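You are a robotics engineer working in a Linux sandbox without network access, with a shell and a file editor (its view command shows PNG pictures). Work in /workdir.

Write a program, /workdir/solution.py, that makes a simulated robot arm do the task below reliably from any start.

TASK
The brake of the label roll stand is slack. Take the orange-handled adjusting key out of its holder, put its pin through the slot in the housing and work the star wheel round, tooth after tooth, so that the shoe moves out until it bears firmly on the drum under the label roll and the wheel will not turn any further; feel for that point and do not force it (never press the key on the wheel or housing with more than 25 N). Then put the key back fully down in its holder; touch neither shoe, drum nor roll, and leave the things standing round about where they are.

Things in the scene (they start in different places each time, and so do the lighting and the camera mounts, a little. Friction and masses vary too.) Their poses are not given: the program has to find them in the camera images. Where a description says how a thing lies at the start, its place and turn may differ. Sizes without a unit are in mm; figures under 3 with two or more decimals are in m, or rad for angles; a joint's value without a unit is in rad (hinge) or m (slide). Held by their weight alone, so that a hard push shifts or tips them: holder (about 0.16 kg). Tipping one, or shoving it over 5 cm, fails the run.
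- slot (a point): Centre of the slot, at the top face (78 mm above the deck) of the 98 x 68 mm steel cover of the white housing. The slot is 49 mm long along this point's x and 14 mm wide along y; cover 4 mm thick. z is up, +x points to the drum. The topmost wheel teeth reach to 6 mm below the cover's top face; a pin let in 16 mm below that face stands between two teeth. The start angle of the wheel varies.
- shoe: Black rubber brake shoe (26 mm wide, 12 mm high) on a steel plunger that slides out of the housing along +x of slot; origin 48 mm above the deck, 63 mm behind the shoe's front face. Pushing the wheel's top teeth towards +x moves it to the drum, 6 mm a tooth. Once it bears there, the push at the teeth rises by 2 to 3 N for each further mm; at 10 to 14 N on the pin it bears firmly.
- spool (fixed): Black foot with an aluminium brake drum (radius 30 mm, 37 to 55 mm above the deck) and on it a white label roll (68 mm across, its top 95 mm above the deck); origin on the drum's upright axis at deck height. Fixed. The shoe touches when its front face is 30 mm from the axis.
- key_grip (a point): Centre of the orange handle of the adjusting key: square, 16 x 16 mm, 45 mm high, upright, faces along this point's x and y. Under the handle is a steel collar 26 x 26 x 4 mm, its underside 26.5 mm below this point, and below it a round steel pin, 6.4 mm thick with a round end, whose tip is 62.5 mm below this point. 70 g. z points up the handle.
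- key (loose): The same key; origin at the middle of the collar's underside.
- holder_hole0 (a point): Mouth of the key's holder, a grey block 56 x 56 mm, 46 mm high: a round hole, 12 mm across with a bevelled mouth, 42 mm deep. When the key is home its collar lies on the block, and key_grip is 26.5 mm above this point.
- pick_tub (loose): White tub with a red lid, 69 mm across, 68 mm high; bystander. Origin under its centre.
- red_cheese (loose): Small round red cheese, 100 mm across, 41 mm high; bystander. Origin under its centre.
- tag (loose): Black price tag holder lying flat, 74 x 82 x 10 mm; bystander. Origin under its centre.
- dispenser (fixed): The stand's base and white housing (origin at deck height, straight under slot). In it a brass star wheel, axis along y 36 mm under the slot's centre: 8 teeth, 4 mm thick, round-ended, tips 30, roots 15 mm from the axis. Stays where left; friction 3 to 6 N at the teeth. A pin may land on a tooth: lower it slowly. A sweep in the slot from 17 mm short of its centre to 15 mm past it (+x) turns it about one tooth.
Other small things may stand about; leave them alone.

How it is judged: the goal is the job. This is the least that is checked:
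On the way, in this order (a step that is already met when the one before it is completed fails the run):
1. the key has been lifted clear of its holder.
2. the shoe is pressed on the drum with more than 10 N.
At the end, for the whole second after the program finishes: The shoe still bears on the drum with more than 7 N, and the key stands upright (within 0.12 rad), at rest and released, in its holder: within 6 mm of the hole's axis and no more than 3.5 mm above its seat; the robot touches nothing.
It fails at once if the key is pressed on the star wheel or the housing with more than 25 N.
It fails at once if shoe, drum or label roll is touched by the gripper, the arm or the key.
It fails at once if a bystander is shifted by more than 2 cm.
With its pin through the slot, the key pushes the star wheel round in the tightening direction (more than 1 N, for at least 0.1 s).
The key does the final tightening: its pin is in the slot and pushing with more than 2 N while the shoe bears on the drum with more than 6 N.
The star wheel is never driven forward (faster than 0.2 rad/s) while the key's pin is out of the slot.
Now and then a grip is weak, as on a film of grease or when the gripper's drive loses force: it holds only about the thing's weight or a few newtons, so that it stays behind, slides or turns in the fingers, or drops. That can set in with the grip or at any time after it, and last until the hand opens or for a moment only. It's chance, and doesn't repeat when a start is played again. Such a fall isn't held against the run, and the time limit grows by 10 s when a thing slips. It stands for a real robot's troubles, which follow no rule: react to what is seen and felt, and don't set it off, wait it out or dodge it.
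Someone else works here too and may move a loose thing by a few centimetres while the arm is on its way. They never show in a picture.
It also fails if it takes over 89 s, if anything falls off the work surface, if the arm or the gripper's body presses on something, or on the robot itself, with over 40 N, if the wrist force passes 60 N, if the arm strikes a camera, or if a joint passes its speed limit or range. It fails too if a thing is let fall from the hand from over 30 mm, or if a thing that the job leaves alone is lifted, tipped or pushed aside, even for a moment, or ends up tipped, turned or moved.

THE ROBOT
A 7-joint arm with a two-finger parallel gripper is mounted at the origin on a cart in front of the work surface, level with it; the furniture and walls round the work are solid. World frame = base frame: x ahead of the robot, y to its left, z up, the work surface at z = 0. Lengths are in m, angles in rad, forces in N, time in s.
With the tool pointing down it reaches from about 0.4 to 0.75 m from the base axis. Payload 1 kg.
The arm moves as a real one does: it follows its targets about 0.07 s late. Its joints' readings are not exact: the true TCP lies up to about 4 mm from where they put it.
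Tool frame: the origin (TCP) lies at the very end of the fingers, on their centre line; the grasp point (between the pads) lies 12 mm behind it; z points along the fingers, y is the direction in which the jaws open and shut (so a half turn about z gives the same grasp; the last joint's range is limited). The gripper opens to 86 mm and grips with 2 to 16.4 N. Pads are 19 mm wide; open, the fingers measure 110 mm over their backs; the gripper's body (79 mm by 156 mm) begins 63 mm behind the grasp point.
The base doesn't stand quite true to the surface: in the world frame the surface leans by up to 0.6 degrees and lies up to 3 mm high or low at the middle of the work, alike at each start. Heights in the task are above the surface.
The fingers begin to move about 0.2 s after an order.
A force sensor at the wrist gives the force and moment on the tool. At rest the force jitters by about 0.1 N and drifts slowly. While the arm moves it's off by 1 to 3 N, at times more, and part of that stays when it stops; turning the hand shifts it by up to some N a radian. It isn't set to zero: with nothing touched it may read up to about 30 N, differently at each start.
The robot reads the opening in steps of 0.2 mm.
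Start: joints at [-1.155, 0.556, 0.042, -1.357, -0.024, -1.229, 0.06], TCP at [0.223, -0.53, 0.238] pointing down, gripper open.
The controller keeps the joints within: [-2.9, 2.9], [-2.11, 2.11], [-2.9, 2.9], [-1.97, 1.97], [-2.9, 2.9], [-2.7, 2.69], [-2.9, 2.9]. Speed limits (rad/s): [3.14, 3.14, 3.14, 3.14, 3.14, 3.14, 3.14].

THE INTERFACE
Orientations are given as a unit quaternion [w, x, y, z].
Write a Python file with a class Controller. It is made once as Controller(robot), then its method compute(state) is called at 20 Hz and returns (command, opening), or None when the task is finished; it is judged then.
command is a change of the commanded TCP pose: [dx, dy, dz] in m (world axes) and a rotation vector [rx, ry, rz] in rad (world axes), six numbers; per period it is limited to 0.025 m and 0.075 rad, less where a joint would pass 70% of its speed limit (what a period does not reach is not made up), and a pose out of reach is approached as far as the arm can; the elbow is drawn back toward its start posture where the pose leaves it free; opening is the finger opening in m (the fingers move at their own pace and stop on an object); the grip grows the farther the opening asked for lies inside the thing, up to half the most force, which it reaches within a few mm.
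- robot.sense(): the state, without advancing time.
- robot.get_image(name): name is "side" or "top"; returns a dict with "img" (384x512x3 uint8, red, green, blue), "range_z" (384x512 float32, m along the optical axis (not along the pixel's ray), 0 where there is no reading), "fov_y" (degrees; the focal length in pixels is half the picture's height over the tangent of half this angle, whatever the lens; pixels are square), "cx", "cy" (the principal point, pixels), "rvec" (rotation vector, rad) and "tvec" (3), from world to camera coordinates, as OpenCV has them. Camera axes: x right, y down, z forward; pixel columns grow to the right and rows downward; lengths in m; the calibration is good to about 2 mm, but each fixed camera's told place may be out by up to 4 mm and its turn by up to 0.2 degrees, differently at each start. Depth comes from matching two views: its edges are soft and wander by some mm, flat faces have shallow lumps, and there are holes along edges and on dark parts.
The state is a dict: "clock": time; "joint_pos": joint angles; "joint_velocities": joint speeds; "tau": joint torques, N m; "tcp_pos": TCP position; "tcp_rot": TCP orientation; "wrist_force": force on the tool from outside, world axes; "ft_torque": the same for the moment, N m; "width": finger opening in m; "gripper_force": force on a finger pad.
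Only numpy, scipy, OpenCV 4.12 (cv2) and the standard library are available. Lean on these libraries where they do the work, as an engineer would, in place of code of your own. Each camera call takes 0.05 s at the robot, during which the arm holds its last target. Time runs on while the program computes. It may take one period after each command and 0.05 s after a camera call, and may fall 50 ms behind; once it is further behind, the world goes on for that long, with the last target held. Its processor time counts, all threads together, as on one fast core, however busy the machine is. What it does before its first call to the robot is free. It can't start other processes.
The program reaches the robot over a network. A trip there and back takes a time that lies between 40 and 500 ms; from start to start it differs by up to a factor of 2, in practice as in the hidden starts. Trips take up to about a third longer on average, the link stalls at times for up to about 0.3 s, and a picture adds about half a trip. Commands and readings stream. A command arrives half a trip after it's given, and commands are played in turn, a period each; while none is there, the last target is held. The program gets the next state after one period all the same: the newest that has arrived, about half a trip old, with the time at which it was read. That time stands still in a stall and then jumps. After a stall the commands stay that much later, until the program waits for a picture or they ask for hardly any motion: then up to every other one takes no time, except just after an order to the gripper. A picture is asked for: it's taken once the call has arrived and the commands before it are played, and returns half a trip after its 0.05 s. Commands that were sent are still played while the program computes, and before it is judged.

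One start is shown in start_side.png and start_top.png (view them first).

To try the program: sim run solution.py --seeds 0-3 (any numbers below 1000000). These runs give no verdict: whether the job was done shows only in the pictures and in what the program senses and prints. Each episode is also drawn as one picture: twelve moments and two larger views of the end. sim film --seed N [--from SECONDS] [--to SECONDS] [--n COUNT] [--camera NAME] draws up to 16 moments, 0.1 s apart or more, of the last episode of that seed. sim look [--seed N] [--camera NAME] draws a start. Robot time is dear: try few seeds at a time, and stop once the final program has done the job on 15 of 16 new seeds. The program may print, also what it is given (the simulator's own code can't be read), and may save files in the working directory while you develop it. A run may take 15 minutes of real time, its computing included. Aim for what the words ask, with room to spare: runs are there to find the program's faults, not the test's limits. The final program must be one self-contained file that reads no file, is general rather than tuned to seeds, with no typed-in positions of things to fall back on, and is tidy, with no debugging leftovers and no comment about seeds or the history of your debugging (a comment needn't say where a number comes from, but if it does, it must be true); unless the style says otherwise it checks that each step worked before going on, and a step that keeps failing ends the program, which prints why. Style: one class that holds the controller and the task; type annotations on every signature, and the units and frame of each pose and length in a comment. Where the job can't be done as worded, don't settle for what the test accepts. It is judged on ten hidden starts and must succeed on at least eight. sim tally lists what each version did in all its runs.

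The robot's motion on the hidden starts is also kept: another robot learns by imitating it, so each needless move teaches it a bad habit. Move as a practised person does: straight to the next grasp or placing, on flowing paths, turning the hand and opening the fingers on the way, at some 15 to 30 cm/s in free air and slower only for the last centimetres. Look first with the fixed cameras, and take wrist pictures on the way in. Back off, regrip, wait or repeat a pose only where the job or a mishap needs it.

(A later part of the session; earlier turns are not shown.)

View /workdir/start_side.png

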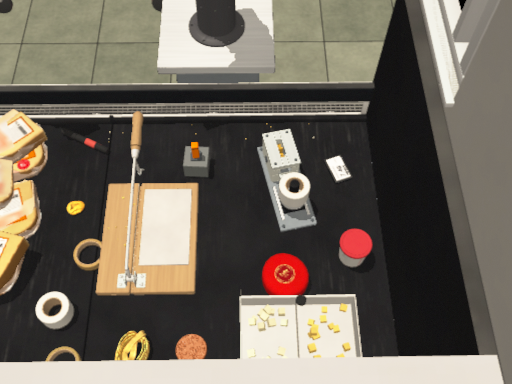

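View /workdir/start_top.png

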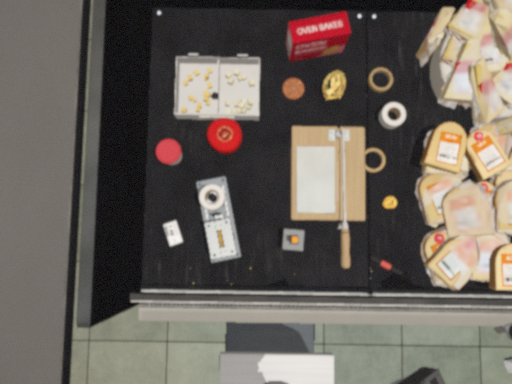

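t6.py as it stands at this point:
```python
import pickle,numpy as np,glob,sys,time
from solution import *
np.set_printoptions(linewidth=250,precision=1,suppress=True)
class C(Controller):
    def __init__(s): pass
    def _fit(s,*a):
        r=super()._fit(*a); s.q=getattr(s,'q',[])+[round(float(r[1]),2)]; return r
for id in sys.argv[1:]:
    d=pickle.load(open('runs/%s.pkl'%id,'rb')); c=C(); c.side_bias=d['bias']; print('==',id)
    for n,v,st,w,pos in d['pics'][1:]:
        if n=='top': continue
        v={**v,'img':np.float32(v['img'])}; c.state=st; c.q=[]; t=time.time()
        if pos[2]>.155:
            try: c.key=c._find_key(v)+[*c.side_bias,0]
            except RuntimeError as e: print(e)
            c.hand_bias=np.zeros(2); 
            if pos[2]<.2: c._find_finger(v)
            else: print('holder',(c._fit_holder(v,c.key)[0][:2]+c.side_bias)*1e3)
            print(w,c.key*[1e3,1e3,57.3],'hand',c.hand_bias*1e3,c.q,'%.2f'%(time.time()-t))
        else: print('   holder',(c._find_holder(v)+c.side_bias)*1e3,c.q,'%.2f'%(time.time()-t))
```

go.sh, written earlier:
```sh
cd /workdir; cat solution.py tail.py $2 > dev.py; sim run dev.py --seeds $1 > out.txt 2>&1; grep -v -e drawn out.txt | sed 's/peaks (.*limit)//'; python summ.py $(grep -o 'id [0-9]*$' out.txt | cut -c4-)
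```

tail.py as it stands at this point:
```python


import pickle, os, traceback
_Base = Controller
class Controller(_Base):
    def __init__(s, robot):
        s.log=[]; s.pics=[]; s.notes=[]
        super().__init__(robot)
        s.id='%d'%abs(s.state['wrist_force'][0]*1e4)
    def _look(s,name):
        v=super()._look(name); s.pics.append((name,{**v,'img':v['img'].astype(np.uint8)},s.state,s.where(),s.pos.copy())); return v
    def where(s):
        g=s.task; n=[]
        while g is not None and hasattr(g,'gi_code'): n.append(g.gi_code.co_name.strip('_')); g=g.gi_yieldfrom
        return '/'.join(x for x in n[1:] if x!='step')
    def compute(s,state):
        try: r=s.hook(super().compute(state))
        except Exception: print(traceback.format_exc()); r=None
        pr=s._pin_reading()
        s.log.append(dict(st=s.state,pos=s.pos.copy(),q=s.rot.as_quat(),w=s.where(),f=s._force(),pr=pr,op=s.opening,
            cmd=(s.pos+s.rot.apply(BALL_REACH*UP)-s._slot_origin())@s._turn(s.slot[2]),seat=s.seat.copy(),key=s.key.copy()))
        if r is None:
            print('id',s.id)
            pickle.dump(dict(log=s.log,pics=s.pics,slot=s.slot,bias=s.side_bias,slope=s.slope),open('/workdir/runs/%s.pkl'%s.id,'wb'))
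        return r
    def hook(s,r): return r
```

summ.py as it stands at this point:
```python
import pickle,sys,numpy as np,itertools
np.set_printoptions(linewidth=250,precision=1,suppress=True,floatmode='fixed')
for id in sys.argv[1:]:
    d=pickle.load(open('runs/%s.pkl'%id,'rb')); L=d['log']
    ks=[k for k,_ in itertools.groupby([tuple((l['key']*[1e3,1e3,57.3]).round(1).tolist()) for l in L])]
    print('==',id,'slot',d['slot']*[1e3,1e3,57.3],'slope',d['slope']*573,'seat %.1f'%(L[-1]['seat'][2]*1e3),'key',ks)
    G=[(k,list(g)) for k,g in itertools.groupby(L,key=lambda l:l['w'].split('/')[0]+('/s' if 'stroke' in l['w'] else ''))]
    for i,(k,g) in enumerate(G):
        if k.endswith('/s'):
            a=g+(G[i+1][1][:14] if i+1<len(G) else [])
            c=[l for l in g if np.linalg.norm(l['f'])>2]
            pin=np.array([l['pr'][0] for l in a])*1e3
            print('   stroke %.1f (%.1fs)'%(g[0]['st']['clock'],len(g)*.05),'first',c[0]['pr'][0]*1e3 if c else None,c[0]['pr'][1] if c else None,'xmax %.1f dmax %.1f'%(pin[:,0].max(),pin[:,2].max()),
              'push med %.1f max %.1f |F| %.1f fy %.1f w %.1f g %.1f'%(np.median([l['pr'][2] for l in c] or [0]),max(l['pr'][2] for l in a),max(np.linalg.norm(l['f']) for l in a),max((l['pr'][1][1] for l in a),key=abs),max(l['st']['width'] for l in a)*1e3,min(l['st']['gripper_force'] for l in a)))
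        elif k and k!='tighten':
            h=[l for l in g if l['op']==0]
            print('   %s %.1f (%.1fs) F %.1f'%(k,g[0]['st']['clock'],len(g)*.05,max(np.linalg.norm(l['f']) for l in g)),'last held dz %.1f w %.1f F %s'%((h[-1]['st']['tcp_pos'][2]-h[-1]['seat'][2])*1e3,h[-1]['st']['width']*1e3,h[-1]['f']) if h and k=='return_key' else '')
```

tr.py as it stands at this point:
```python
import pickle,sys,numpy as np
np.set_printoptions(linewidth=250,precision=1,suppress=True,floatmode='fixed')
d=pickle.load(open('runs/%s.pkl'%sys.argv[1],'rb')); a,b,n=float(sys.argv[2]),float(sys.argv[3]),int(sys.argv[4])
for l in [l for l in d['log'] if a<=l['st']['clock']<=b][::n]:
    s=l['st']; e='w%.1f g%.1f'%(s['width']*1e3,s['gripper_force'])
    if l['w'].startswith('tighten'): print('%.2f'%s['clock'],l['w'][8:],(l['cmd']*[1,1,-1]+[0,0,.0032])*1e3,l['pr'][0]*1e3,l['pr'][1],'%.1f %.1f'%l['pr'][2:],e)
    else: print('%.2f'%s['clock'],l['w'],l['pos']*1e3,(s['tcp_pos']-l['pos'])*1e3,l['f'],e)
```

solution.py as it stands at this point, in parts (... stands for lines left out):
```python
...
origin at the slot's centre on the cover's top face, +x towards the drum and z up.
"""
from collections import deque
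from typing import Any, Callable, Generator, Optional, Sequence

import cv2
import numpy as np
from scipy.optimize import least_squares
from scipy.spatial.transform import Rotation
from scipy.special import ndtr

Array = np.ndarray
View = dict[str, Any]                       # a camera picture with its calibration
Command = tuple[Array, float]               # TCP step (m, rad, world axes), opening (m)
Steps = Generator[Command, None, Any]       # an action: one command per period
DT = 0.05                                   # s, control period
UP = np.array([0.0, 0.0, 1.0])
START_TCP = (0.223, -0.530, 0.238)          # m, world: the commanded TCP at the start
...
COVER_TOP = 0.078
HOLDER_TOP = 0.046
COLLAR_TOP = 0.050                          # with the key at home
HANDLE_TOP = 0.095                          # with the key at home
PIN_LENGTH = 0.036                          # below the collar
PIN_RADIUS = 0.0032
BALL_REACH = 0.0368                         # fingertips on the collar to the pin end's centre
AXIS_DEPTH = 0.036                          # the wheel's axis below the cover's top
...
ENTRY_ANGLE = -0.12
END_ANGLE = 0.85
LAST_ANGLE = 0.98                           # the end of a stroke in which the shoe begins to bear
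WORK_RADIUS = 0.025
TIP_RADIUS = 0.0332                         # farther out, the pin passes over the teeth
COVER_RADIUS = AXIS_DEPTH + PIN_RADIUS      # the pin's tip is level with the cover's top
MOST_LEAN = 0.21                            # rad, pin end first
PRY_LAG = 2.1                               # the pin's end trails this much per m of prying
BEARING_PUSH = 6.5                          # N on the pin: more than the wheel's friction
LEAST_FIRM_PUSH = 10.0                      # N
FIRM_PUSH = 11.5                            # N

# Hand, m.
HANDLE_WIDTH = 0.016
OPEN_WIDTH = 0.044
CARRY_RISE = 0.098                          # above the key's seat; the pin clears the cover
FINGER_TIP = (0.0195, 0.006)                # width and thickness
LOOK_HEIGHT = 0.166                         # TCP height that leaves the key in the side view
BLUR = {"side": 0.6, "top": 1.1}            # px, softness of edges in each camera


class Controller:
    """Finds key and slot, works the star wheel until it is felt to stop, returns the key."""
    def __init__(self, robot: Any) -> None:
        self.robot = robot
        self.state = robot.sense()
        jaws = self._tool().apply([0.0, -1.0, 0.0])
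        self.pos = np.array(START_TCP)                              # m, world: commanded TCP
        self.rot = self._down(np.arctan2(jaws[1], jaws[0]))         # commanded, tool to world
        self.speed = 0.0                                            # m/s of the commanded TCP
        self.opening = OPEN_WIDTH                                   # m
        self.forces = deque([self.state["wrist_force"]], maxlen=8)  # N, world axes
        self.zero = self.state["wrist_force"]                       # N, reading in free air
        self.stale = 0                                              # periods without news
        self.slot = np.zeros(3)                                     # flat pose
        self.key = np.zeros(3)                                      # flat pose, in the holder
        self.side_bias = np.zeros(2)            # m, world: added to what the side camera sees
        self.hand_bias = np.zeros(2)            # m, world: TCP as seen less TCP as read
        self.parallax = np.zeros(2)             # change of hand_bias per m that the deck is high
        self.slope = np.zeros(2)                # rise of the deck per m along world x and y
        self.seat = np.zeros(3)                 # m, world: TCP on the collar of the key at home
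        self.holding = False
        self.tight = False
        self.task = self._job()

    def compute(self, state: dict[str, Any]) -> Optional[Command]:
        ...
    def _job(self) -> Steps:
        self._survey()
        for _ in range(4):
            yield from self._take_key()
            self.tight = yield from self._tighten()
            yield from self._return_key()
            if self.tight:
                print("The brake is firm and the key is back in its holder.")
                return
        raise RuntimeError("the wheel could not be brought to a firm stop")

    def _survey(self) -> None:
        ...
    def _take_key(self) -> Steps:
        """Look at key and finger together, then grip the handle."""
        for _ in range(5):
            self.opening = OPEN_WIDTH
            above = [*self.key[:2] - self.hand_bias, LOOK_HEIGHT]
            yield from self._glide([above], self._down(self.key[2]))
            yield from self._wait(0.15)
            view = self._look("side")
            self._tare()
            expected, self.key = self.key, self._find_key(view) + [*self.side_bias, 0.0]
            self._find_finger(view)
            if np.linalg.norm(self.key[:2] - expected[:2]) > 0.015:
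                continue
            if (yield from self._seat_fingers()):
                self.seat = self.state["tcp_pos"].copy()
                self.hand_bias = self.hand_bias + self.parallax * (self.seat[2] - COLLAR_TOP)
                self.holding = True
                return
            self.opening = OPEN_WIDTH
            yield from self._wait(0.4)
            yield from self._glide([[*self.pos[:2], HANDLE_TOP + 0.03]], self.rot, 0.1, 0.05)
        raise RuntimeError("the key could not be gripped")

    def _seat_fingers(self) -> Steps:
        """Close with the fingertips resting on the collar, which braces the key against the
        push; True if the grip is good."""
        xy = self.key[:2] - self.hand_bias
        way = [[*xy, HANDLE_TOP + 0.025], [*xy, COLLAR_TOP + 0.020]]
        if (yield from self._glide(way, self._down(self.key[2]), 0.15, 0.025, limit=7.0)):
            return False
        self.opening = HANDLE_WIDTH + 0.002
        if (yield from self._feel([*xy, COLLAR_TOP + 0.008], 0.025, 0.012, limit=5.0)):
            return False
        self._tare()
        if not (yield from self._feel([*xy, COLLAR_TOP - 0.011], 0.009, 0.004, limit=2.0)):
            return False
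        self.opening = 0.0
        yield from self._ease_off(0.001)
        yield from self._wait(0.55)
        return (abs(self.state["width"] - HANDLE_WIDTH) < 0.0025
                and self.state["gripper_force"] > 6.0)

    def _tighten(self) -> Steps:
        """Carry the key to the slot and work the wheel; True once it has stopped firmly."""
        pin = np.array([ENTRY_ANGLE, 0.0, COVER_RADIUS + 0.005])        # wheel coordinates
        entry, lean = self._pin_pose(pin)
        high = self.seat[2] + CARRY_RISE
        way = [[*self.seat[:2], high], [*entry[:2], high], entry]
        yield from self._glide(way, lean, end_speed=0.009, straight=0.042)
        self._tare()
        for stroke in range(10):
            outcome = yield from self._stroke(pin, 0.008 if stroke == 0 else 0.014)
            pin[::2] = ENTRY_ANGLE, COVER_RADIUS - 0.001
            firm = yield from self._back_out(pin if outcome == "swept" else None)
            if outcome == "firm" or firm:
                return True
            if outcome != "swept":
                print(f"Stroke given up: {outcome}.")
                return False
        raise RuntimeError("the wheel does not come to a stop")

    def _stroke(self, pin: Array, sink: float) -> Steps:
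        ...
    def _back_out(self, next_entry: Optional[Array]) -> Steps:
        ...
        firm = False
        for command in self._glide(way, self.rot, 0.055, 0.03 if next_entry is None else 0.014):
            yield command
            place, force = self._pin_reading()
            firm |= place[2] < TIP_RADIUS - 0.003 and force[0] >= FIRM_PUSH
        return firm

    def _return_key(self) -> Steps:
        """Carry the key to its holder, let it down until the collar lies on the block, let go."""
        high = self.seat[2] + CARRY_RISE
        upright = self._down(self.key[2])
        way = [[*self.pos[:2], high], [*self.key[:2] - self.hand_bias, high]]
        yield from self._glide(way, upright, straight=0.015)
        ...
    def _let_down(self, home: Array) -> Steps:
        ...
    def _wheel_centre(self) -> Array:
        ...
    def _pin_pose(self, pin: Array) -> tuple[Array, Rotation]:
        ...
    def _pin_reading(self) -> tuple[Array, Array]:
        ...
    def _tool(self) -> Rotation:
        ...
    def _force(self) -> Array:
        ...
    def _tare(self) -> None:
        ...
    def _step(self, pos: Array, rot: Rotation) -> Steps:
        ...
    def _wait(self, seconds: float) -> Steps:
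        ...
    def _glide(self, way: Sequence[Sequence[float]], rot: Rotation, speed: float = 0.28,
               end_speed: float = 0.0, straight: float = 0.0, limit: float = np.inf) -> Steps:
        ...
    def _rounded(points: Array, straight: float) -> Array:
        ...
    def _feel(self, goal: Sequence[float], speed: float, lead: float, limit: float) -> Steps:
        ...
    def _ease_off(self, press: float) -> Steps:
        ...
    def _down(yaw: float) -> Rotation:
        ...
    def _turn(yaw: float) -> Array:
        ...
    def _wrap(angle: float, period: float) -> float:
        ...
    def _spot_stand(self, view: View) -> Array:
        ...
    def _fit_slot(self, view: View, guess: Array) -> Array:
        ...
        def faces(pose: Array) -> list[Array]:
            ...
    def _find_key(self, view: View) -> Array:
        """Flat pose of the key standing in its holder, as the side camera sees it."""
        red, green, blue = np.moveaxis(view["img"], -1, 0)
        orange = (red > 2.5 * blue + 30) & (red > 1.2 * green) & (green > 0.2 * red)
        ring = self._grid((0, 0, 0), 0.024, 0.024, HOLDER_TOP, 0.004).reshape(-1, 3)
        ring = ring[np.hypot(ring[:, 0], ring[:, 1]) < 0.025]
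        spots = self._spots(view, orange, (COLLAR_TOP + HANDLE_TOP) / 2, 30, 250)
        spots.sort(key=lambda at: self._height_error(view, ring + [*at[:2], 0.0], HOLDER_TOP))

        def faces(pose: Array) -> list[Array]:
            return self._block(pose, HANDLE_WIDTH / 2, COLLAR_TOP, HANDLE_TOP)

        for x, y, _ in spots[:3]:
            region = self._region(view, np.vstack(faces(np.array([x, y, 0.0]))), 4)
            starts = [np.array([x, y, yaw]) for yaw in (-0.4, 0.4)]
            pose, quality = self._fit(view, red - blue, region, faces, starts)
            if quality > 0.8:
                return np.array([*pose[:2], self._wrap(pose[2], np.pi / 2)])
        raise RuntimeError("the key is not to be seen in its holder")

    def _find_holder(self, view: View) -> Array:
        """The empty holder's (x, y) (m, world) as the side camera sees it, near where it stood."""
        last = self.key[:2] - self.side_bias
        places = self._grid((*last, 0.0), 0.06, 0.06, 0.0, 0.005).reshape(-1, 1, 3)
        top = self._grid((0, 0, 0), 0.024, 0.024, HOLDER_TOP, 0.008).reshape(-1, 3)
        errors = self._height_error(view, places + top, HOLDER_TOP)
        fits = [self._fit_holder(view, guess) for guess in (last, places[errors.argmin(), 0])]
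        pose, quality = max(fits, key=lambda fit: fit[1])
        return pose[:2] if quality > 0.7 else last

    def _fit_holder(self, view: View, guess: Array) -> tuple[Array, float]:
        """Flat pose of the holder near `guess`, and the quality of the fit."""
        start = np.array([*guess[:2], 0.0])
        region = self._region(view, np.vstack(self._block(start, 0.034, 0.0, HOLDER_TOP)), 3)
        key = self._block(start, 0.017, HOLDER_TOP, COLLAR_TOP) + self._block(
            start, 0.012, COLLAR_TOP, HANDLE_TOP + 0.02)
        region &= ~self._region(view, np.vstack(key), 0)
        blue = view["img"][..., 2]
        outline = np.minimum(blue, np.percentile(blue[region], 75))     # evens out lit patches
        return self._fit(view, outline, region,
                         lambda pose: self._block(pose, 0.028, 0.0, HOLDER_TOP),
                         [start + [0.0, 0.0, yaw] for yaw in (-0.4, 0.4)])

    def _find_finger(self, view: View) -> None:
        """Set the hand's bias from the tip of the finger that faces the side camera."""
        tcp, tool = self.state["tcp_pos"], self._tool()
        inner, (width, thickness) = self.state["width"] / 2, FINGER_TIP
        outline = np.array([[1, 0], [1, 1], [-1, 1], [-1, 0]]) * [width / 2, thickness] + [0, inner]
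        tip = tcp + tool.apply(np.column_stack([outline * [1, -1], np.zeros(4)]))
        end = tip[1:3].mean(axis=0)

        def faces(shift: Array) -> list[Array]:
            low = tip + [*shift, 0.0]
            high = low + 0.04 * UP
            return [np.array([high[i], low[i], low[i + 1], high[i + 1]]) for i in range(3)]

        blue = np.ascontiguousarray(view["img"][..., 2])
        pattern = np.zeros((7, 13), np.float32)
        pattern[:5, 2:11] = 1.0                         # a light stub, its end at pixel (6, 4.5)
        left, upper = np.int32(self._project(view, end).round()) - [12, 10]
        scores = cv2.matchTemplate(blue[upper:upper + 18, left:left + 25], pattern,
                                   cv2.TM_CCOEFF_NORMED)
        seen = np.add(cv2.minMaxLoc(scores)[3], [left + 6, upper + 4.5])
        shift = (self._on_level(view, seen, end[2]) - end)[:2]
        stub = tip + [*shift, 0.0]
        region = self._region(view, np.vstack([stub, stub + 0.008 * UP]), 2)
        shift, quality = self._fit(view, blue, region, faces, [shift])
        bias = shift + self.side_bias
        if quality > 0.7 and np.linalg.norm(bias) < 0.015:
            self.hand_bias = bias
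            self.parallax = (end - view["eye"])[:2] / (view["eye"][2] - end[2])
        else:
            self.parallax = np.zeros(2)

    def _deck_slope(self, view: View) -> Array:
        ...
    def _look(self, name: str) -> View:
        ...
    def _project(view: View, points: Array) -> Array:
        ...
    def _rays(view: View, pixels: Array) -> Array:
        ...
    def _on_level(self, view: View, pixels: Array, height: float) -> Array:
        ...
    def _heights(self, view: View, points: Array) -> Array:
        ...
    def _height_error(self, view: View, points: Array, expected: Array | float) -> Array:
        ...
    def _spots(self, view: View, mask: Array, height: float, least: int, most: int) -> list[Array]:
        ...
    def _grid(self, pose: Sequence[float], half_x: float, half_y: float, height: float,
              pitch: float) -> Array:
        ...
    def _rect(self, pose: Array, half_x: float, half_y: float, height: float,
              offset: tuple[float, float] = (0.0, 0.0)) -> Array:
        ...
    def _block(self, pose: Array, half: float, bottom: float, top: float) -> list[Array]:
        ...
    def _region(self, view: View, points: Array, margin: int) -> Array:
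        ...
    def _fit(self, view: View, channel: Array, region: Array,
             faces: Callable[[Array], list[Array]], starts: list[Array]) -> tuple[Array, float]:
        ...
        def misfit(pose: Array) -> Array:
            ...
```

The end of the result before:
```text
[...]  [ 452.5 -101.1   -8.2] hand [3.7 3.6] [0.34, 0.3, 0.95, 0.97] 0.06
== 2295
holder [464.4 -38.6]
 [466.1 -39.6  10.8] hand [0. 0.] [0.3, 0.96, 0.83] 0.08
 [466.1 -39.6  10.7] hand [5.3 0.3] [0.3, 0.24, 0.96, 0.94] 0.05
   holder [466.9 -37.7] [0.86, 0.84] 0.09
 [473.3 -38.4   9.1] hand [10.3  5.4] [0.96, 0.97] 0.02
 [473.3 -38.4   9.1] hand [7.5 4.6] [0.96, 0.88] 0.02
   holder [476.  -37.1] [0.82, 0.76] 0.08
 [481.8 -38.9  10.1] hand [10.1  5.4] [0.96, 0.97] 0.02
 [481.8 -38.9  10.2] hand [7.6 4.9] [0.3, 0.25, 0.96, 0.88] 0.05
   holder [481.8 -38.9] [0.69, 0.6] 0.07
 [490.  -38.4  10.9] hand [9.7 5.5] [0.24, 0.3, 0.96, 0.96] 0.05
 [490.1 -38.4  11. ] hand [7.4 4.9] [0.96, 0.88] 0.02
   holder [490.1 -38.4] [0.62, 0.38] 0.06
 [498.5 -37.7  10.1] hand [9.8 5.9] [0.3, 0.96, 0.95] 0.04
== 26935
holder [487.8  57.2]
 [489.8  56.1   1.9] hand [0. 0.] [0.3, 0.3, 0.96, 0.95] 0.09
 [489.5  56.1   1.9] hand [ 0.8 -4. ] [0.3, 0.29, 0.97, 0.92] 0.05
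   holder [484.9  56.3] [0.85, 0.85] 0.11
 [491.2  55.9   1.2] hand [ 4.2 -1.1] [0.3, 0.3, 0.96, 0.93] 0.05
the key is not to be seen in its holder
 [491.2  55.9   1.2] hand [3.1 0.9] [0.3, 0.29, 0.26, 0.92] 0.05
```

```bash
cd /workdir; python - <<'E'
s=open('solution.py').read()
def sub(a,b,new):
    global s
    i=s.index(a); j=s.index(b,i); s=s[:i]+new+s[j:]
sub("    def _find_holder","    def _find_finger",'''    def _find_holder(self, view: View) -> Array:
        """The empty holder's (x, y) (m, world) as the side camera sees it, near where it stood."""
        last = self.key[:2] - self.side_bias
        places = self._grid((*last, 0.0), 0.06, 0.06, 0.0, 0.005).reshape(-1, 1, 3)
        top = self._grid((0, 0, 0), 0.024, 0.024, HOLDER_TOP, 0.008).reshape(-1, 3)
        likeliest = places[self._height_error(view, places + top, HOLDER_TOP).argmin(), 0]
        fits = [self._fit_holder(view, guess) for guess in (last, likeliest)]
        return max(fits, key=lambda fit: fit[1])[0][:2]

    def _fit_holder(self, view: View, guess: Array) -> tuple[Array, float]:
        """Flat pose near `guess` at which the holder's outline best follows light-to-dark
        edges, and their strength. Shadows on the block do not shift these edges."""
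        blue = cv2.GaussianBlur(view["img"][..., 2], (0, 0), 0.6)
        u = np.linspace(0.1, 0.9, 12)[:, None, None]

        def weakness(pose: Array) -> float:
            corners = np.vstack([self._rect(pose, 0.028, 0.028, z) for z in (0.0, HOLDER_TOP)])
            outline = cv2.convexHull(np.float32(self._project(view, corners)))[:, 0]
            edges = np.roll(outline, -1, axis=0) - outline
            lengths = np.linalg.norm(edges, axis=1)
            outward = edges[:, ::-1] * [1, -1] / lengths[:, None]
            inner, outer = (map_coordinates(blue, (outline + u * edges + side * outward).T[::-1],
                                            order=1) for side in (-0.8, 0.8))
            step = np.sign(inner - outer) * np.sqrt(np.abs(inner - outer))
            return -np.average(step.mean(axis=1), weights=lengths)

        places = self._grid((*guess[:2], 0.0), 0.008, 0.008, 0.0, 0.004).reshape(-1, 3)
        start = min((place + yaw * UP for place in places for yaw in np.arange(-0.7, 0.8, 0.2)),
                    key=weakness)
        simplex = start + np.vstack([np.zeros(3), np.diag([0.002, 0.002, 0.1])])
        best = minimize(weakness, start, method="Nelder-Mead",
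                        options={"initial_simplex": simplex, "xatol": 1e-3, "fatol": 1e-3})
        return best.x, -best.fun

''')
s=s.replace("from scipy.optimize import least_squares","from scipy.ndimage import map_coordinates\nfrom scipy.optimize import least_squares, minimize")
s=s.replace("for x, y, _ in spots[:3]:","for x, y, _ in spots:").replace("if quality > 0.8:","if quality > 0.85:")
s=s.replace('''        ring = self._grid((0, 0, 0), 0.024, 0.024, HOLDER_TOP, 0.004).reshape(-1, 3)
        ring = ring[np.hypot(ring[:, 0], ring[:, 1]) < 0.025]
''','''        top = self._grid((0.014, 0.0, 0.0), 0.006, 0.018, HOLDER_TOP, 0.003).reshape(-1, 3)
''').replace("ring + [*at[:2], 0.0]","top + [*at[:2], 0.0]").replace("(0.0195, 0.006) ","(0.0195, 0.0065)")
open('solution.py','w').write(s)
E
python t6.py 30400 7629 2295 26935
```

```text
== 30400
holder [463.6  57.6]
 [464.7  56.2  16.8] hand [0. 0.] [0.31, 0.96] 0.07
 [464.7  56.2  17.9] hand [0.8 0.5] [0.3, 0.96, 0.96] 0.05
   holder [461.2  56.7] [] 0.05
 [467.1  55.9  14.9] hand [4.5 4.4] [0.31, 0.97, 0.91] 0.05
== 7629
holder [ 452.  -101.3]
 [ 452.6 -101.    -9.5] hand [0. 0.] [0.34, 0.95] 0.06
 [ 452.5 -101.2   -9.6] hand [-1.3 -0.6] [0.34, 0.95, 0.99] 0.03
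   holder [ 447.2 -100.4] [] 0.05
 [ 453.3 -101.6  -23. ] hand [3.1 3.6] [0.35, 0.95, 0.97] 0.04
 [ 453.  -101.8  -22. ] hand [2.2 3.4] [0.34, 0.94, 0.96] 0.04
   holder [447.9 -99.8] [] 0.05
 [ 453.4 -102.7  -19.5] hand [3.5 3.7] [0.34, 0.94, 0.97] 0.04
 [ 453.3 -102.6  -17.5] hand [1. 3.] [0.34, 0.95, 0.96] 0.04
   holder [ 448.1 -100.5] [] 0.05
 [ 451.5 -101.6  -11.2] hand [3.3 3.6] [0.34, 0.94, 0.94] 0.04
 [ 451.7 -101.4  -11.8] hand [3.5 3.1] [0.35, 0.95, 0.92] 0.04
   holder [447.  -99.4] [] 0.05
 [ 452.5 -101.1   -8.2] hand [3.2 3.7] [0.34, 0.95, 0.97] 0.05
== 2295
holder [465.4 -39.5]
 [466.1 -39.6  10.8] hand [0. 0.] [0.96] 0.04
 [466.1 -39.6  10.7] hand [4.8 0.2] [0.96, 0.94] 0.02
   holder [467.7 -38.2] [] 0.05
 [473.3 -38.4   9.1] hand [9.8 5.3] [0.96, 0.97] 0.02
 [473.3 -38.4   9.1] hand [7.  4.6] [0.96, 0.88] 0.02
   holder [476.7 -37.5] [] 0.05
 [481.8 -38.9  10.1] hand [9.6 5.3] [0.96, 0.97] 0.02
 [481.8 -38.9  10.2] hand [7.2 4.9] [0.96, 0.88] 0.02
   holder [484.6 -37.2] [] 0.05
 [490.  -38.4  10.9] hand [9.2 5.4] [0.96, 0.96] 0.02
 [490.1 -38.4  11. ] hand [6.9 4.8] [0.96, 0.88] 0.02
   holder [494.6 -37. ] [] 0.05
 [498.5 -37.7  10.1] hand [9.3 5.8] [0.96, 0.95] 0.02
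== 26935
holder [488.4  57.3]
 [489.8  56.1   1.9] hand [0. 0.] [0.3, 0.96] 0.05
 [489.5  56.1   1.9] hand [ 0.3 -4. ] [0.3, 0.97, 0.92] 0.03
   holder [486.1  56.5] [] 0.05
 [491.2  55.9   1.2] hand [ 3.7 -1.1] [0.3, 0.96, 0.93] 0.03
 [491.2  55.9   1.2] hand [2.6 0.9] [0.3, 0.96, 0.92] 0.03
```

```bash
cd /workdir; cat > t7.py <<'E'
import pickle,numpy as np
from solution import *
np.set_printoptions(linewidth=250,precision=1,suppress=True)
class C(Controller):
    def __init__(s): pass
for id in '7629 26935 30400'.split():
    d=pickle.load(open('runs/%s.pkl'%id,'rb')); c=C()
    for n,v,st,w,pos in d['pics'][1:6]:
        v={**v,'img':np.float32(v['img'])}
        print(w,(c._fit_holder(v,d['log'][0]['key'][:2]-d['bias'])[0]+[*d['bias'],0])*[1e3,1e3,57.3])
    k=[i for i,l in enumerate(d['log']) if l['w'].startswith('tighten')][0]
    for l in d['log'][k-4:k+22:2]: print('  ',(l['pos']-l['seat'])*1e3,(l['st']['tcp_pos']-l['seat'])*1e3,l['f'])
E
python t7.py
```

```text
 [ 452.1 -101.3   -5.3]
 [ 452.1 -101.1   -5.7]
 [ 447.3 -100.4   -5.6]
 [ 450.5 -101.2   -6.7]
 [ 450.6 -101.3   -5.3]
   [ 452.5 -101.2   48.3] [ 452.8 -101.1   50.1] [-2.1  1.9 13. ]
   [ 452.5 -101.2   48.3] [ 452.8 -101.1   50.1] [-2.1  1.7 12.4]
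   [-0.4 -0.1  0. ] [0. 0. 0.] [-2.1  1.8 12.1]
   [-0.3 -0.1  3.8] [ 0. -0.  0.] [-2.   1.6 11.9]
   [-0.3 -0.1 13.4] [-0. -0.  0.] [-1.8  1.7 11.6]
   [-0.3 -0.1 25.1] [-0.   0.   0.1] [1.5 0.4 4.4]
   [-0.2 -0.1 37. ] [-7.3  1.8  4.3] [-1.7 -0.9 -2.4]
   [-0.1  0.5 50.7] [-3.5  1.2 18.7] [ 0.2  0.3 -2.5]
   [ 0.5  4.1 67.5] [-2.   0.9 29.6] [-0.1 -0.6 -1.3]
   [ 1.6 11.4 81. ] [-1.2  0.8 45. ] [-0.4 -0.5 -1.6]
   [ 3.2 22.1 90.8] [-1.5  2.6 60.7] [-0.6  1.  -0.9]
   [ 5.4 36.7 97.2] [-0.2  6.2 77.3] [-0.4 -0.4 -1.1]
   [ 8.3 56.6 99.9] [ 2.  15.5 90. ] [-1.2 -1.7 -0.9]
 [488.4  57.3  10.3]
 [489.   56.5  11.3]
 [486.1  56.5   9.4]
 [489.1  56.9  11.2]
 [489.3  57.2  10.4]
   [489.5  56.1  49.3] [489.5  56.1  51.2] [-1.5  0.6  9.7]
   [489.5  56.1  49.3] [489.6  56.1  51.2] [-1.6  0.7 10.5]
   [ 0.   0.1 -0.4] [0. 0. 0.] [-1.4  0.8  9.4]
   [0.  0.  3.7] [-0.  0.  0.] [-1.   0.5  8.6]
   [ 0.   0.  13.1] [-0.  0.  0.] [-0.9  0.8  8.6]
   [ 0.   0.  24.8] [-0.2 -0.   0.1] [2.5 0.3 3.4]
   [ 0.   0.  36.5] [-6.7 -0.7  2. ] [-0.4 -0.3 -2.1]
   [-0.1  0.6 50.7] [-2.9 -0.4 18.3] [ 0.8 -0.4 -0.6]
   [-0.8  4.2 67.6] [-1.7  0.1 32.3] [-0.2 -0.3 -1.2]
   [-2.3 11.3 81. ] [-1.6  0.1 34.5] [-0.5 -0.3 -0.7]
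   [-4.4 21.7 90.7] [-0.3  1.8 60.9] [-0.3 -0.7  1.7]
   [-7.2 35.9 97.1] [-0.   3.4 71. ] [-0.7 -0.4 -2.4]
   [-10.9  54.2  99.9] [ 1.6  9.7 87.5] [ 0.7 -1.1 -0.1]
 [463.6  57.6  11.2]
 [463.9  57.   13. ]
 [461.2  56.7  12.2]
 [463.5  56.3  13. ]
   [464.7  56.2  49.5] [465.   56.3  51.2] [-2.5  1.7 15.1]
   [464.7  56.2  49.5] [464.3  56.   51.2] [-3.7  0.9 16.6]
   [ 0.3  0.3 -0.1] [0. 0. 0.] [-3.3  1.4 14.5]
   [0.3 0.2 3.7] [-0.  0.  0.] [-2.6  1.3 13.2]
   [ 0.3  0.2 13.1] [-0.  0.  0.] [-2.1  1.1 12.6]
   [ 0.3  0.2 24.7] [-0. -0.  0.] [-0.5  1.1 10.3]
   [ 0.2  0.2 36.4] [-1.3 -0.1  0.2] [ 2.1  0.8 -1.7]
   [ 0.1  0.6 49.6] [-6.2 -0.7  7. ] [-1.5  0.2 -2. ]
   [-0.8  3.7 66.3] [-1.5  0.1 22.2] [ 0.5  0.7 -0.6]
   [-2.4 10.5 80. ] [-1.3  0.5 34.4] [ 0.2  0.4 -0.3]
   [-4.8 20.4 89.9] [-0.7  0.9 45.4] [-0.1  0.4 -0.6]
   [-8.1 34.  96.6] [-1.2  2.6 64.3] [-0.5  0.5 -0.7]
   [-12.5  52.3  99.8] [-1.4  9.8 81.2] [-0.9  0.5 -0.4]
```

```bash
cd /workdir; python - <<'E'
s=open('solution.py').read()
s=s.replace('''        yield from self._wait(0.55)
        return (abs''','''        yield from self._wait(0.3)
        self.seat = self.state["tcp_pos"].copy()
        # Lifting at once from a loaded contact would make the arm jump sideways.
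        yield from self._glide([self.pos + 0.004 * UP], self.rot, 0.01, 0.01)
        return (abs''').replace('''                self.seat = self.state["tcp_pos"].copy()
                self.hand_bias''','''                self.hand_bias''').replace("straight=0.042","straight=0.039")
open('solution.py','w').write(s)
s=open('tail.py').read()
s=s.replace("cmd=(s.pos+s.rot.apply(BALL_REACH*UP)-s._slot_origin())@s._turn(s.slot[2])","hb=s.hand_bias.copy(),cmd=(s.pos+s.rot.apply(BALL_REACH*UP)-s._wheel_centre())@s._turn(s.slot[2])")
open('tail.py','w').write(s)
E
cat > summ.py <<'E'
import pickle,sys,numpy as np,itertools
np.set_printoptions(linewidth=250,precision=1,suppress=True,floatmode='fixed')
K=[57.3,1e3,1e3]
for id in sys.argv[1:]:
    d=pickle.load(open('runs/%s.pkl'%id,'rb')); L=d['log']
    ks=[k for k,_ in itertools.groupby([tuple((l['key']*[1e3,1e3,57.3]).round(1).tolist()) for l in L])]
    print('==',id,'slot',d['slot']*[1e3,1e3,57.3],'slope',d['slope']*573,'seat %.1f'%(L[-1]['seat'][2]*1e3),'hb',L[-1]['hb']*1e3,'key',ks,'j4 %.2f'%min(l['st']['joint_pos'][3] for l in L))
    G=[(k,list(g)) for k,g in itertools.groupby(L,key=lambda l:l['w'].split('/')[0]+('/s' if 'stroke' in l['w'] else ''))]
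    for i,(k,g) in enumerate(G):
        if k.endswith('/s'):
            nx=(G[i+1][1] if i+1<len(G) else [])
            a=g+nx[:14]
            c=[l for l in g if np.linalg.norm(l['f'])>2]
            pin=np.array([l['pr'][0] for l in a])*K; F=np.array([l['pr'][1] for l in a])
            cc=np.array([l['pr'][0] for l in c[3:]] or [[0,0,0]])*K
            print('   st %.1f (%.1fs)'%(g[0]['st']['clock'],len(g)*.05),'first',c[0]['pr'][0]*K if c else None,c[0]['pr'][1] if c else None,'amax %.0f r %.1f-%.1f'%(pin[:,0].max(),cc[:,2].min(),cc[:,2].max()),
              'push med %.1f max %.1f back %.1f |F| %.1f fy %.1f w %.1f g %.1f'%(np.median([l['pr'][1][0] for l in c] or [0]),F[:,0].max(),min([l['pr'][1][0] for l in nx[:25]] or [0]),np.linalg.norm(F,axis=1).max(),max(F[:,1],key=abs),max(l['st']['width'] for l in a)*1e3,min(l['st']['gripper_force'] for l in a)))
        elif k and k!='tighten':
            h=[l for l in g if l['op']==0]
            print('   %s %.1f (%.1fs) F %.1f'%(k,g[0]['st']['clock'],len(g)*.05,max(np.linalg.norm(l['f']) for l in g[8:] or g)),'last held dz %.1f w %.1f F %s'%((h[-1]['pos'][2]-h[-1]['seat'][2])*1e3,h[-1]['st']['width']*1e3,h[-1]['f']) if h and k=='return_key' else '')
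E
cat > tr.py <<'E'
import pickle,sys,numpy as np
np.set_printoptions(linewidth=250,precision=1,suppress=True,floatmode='fixed')
d=pickle.load(open('runs/%s.pkl'%sys.argv[1],'rb')); a,b,n=float(sys.argv[2]),float(sys.argv[3]),int(sys.argv[4])
for l in [l for l in d['log'] if a<=l['st']['clock']<=b][::n]:
    s=l['st']; e='w%.1f g%.1f'%(s['width']*1e3,s['gripper_force']); c=l['cmd']; p=l['pr'][0]
    if len(sys.argv)>5 or l['w'].startswith('tighten/s') or 'back_out' in l['w']: print('%.2f'%s['clock'],l['w'][8:],'cmd',c*1e3,'xz',np.array([np.sin(p[0]),np.cos(p[0])])*p[2]*1e3,p*[57.3,1e3,1e3],l['pr'][1],e)
    else: print('%.2f'%s['clock'],l['w'],l['pos']*1e3,(s['tcp_pos']-l['pos'])*1e3,l['f'],e)
E
bash go.sh 1,2,3,5
```

```text
seed 1: ran (28.4 s, 0.24 s of it while the program computed)
  : {'wrist_N': 13.53, 'joint_speed': 0.33}
  printed:
    The brake is firm and the key is back in its holder.
    id 7629
seed 2: ran (35.87 s, 0.29 s of it while the program computed)
  : {'wrist_N': 15.83, 'joint_speed': 0.25}
  printed:
    The brake is firm and the key is back in its holder.
    id 2295
seed 3: ran (28.44 s, 0.3 s of it while the program computed)
  : {'wrist_N': 13.84, 'joint_speed': 0.28}
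  printed:
    The brake is firm and the key is back in its holder.
    id 26935
seed 5: ran (29.68 s, 0.39 s of it while the program computed)
  : {'wrist_N': 13.18, 'joint_speed': 0.3}
  printed:
    The brake is firm and the key is back in its holder.
    id 11744
4 run
== 7629 slot [508.2 160.3  36.0] slope [-3.2  4.9] seat 50.2 hb [1.5 3.6] key [(452.6, -101.3, -9.5), (447.3, -100.6, -7.2)] j4 -1.91
   take_key 0.3 (6.0s) F 11.6 
   st 8.7 (4.0s) first [11.5 -0.2 24.5] [ 2.3 -0.0  0.5] amax 49 r 23.4-26.4 push med 4.1 max 4.6 back -0.9 |F| 4.7 fy 1.0 w 16.6 g 8.9
   st 13.6 (2.9s) first [ 3.0  0.3 24.3] [2.4 0.1 0.4] amax 49 r 23.5-26.5 push med 3.9 max 4.7 back -0.9 |F| 4.7 fy 1.0 w 16.6 g 8.8
   st 17.3 (2.6s) first [ 2.9 -1.9 24.7] [ 2.1 -0.7  0.5] amax 34 r 23.4-25.9 push med 4.3 max 13.2 back 1.5 |F| 13.7 fy -0.9 w 16.6 g 8.9
   return_key 20.4 (6.1s) F 2.8 last held dz 0.8 w 16.4 F [-0.0  0.8  0.1]
== 2295 slot [477.5 201.7  14.4] slope [-3.4  5.7] seat 50.4 hb [8.4 4.6] key [(466.4, -39.8, 10.8), (466.4, -39.8, 10.7), (474.9, -38.0, 9.5), (469.4, -38.0, 10.0)] j4 -1.93
   take_key 0.4 (11.8s) F 15.1 
   st 14.9 (4.2s) first [ 9.1 -0.8 24.5] [ 2.4 -0.2  0.7] amax 50 r 23.3-27.5 push med 3.9 max 4.8 back -1.1 |F| 4.8 fy 0.8 w 16.0 g 14.4
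   st 20.0 (2.9s) first [ 6.9 -0.8 24.2] [ 2.5 -0.8  1.0] amax 50 r 23.3-27.7 push med 4.1 max 4.7 back -0.8 |F| 4.7 fy -1.1 w 16.0 g 14.3
   st 23.8 (3.2s) first [ 6.7 -0.4 24.5] [2.3 0.0 0.5] amax 51 r 23.4-27.8 push med 4.5 max 15.1 back -0.1 |F| 15.4 fy 0.8 w 16.0 g 14.3
   return_key 27.5 (6.4s) F 2.2 last held dz 0.8 w 16.0 F [-0.5  0.1 -0.6]
== 26935 slot [483.1 200.0  32.3] slope [-5.0  3.3] seat 51.1 hb [2.1 0.1] key [(490.2, 55.7, 1.9), (489.9, 55.8, 1.9), (485.5, 55.1, 0.8)] j4 -1.92
   take_key 0.3 (6.4s) F 9.0 
   st 8.7 (4.0s) first [ 0.5 -0.2 25.3] [2.8 0.4 0.4] amax 50 r 24.2-27.9 push med 4.0 max 4.6 back -1.3 |F| 4.6 fy 1.3 w 17.1 g 8.2
   st 13.6 (3.0s) first [ 5.4 -0.7 24.9] [ 2.6 -0.3  1.1] amax 50 r 24.0-27.5 push med 4.2 max 5.0 back -1.0 |F| 5.1 fy -0.9 w 16.7 g 8.2
   st 17.4 (2.9s) first [ 5.1  0.3 24.3] [ 2.8 -0.0  0.6] amax 47 r 23.7-27.1 push med 4.4 max 13.5 back 0.1 |F| 13.7 fy 0.9 w 17.1 g 8.2
   return_key 20.8 (5.7s) F 2.1 last held dz 0.8 w 16.0 F [-0.2  0.5  0.1]
== 11744 slot [434.2 105.8  25.3] slope [-3.1  3.8] seat 50.2 hb [1.6 0.9] key [(450.2, -86.7, -1.2), (450.1, -86.8, -1.3), (444.8, -86.7, 0.5)] j4 -1.96
   take_key 0.5 (6.1s) F 12.8 
   st 8.9 (4.1s) first [-6.0 -0.6 25.1] [2.6 0.1 0.8] amax 49 r 24.0-26.4 push med 4.2 max 4.8 back -0.7 |F| 4.8 fy 0.9 w 16.4 g 8.6
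   st 13.9 (2.9s) first [ 5.8  0.1 25.0] [2.1 0.1 0.3] amax 50 r 23.6-26.9 push med 4.2 max 4.9 back -0.7 |F| 5.1 fy -0.8 w 16.4 g 8.6
   st 17.8 (3.5s) first [ 6.2 -0.5 24.5] [ 2.1 -0.2  1.3] amax 23 r 22.7-23.8 push med 10.8 max 11.3 back 1.8 |F| 12.3 fy -0.9 w 19.5 g 7.4
   return_key 21.8 (5.9s) F 2.7 last held dz 0.8 w 16.0 F [0.6 0.3 0.3]
```

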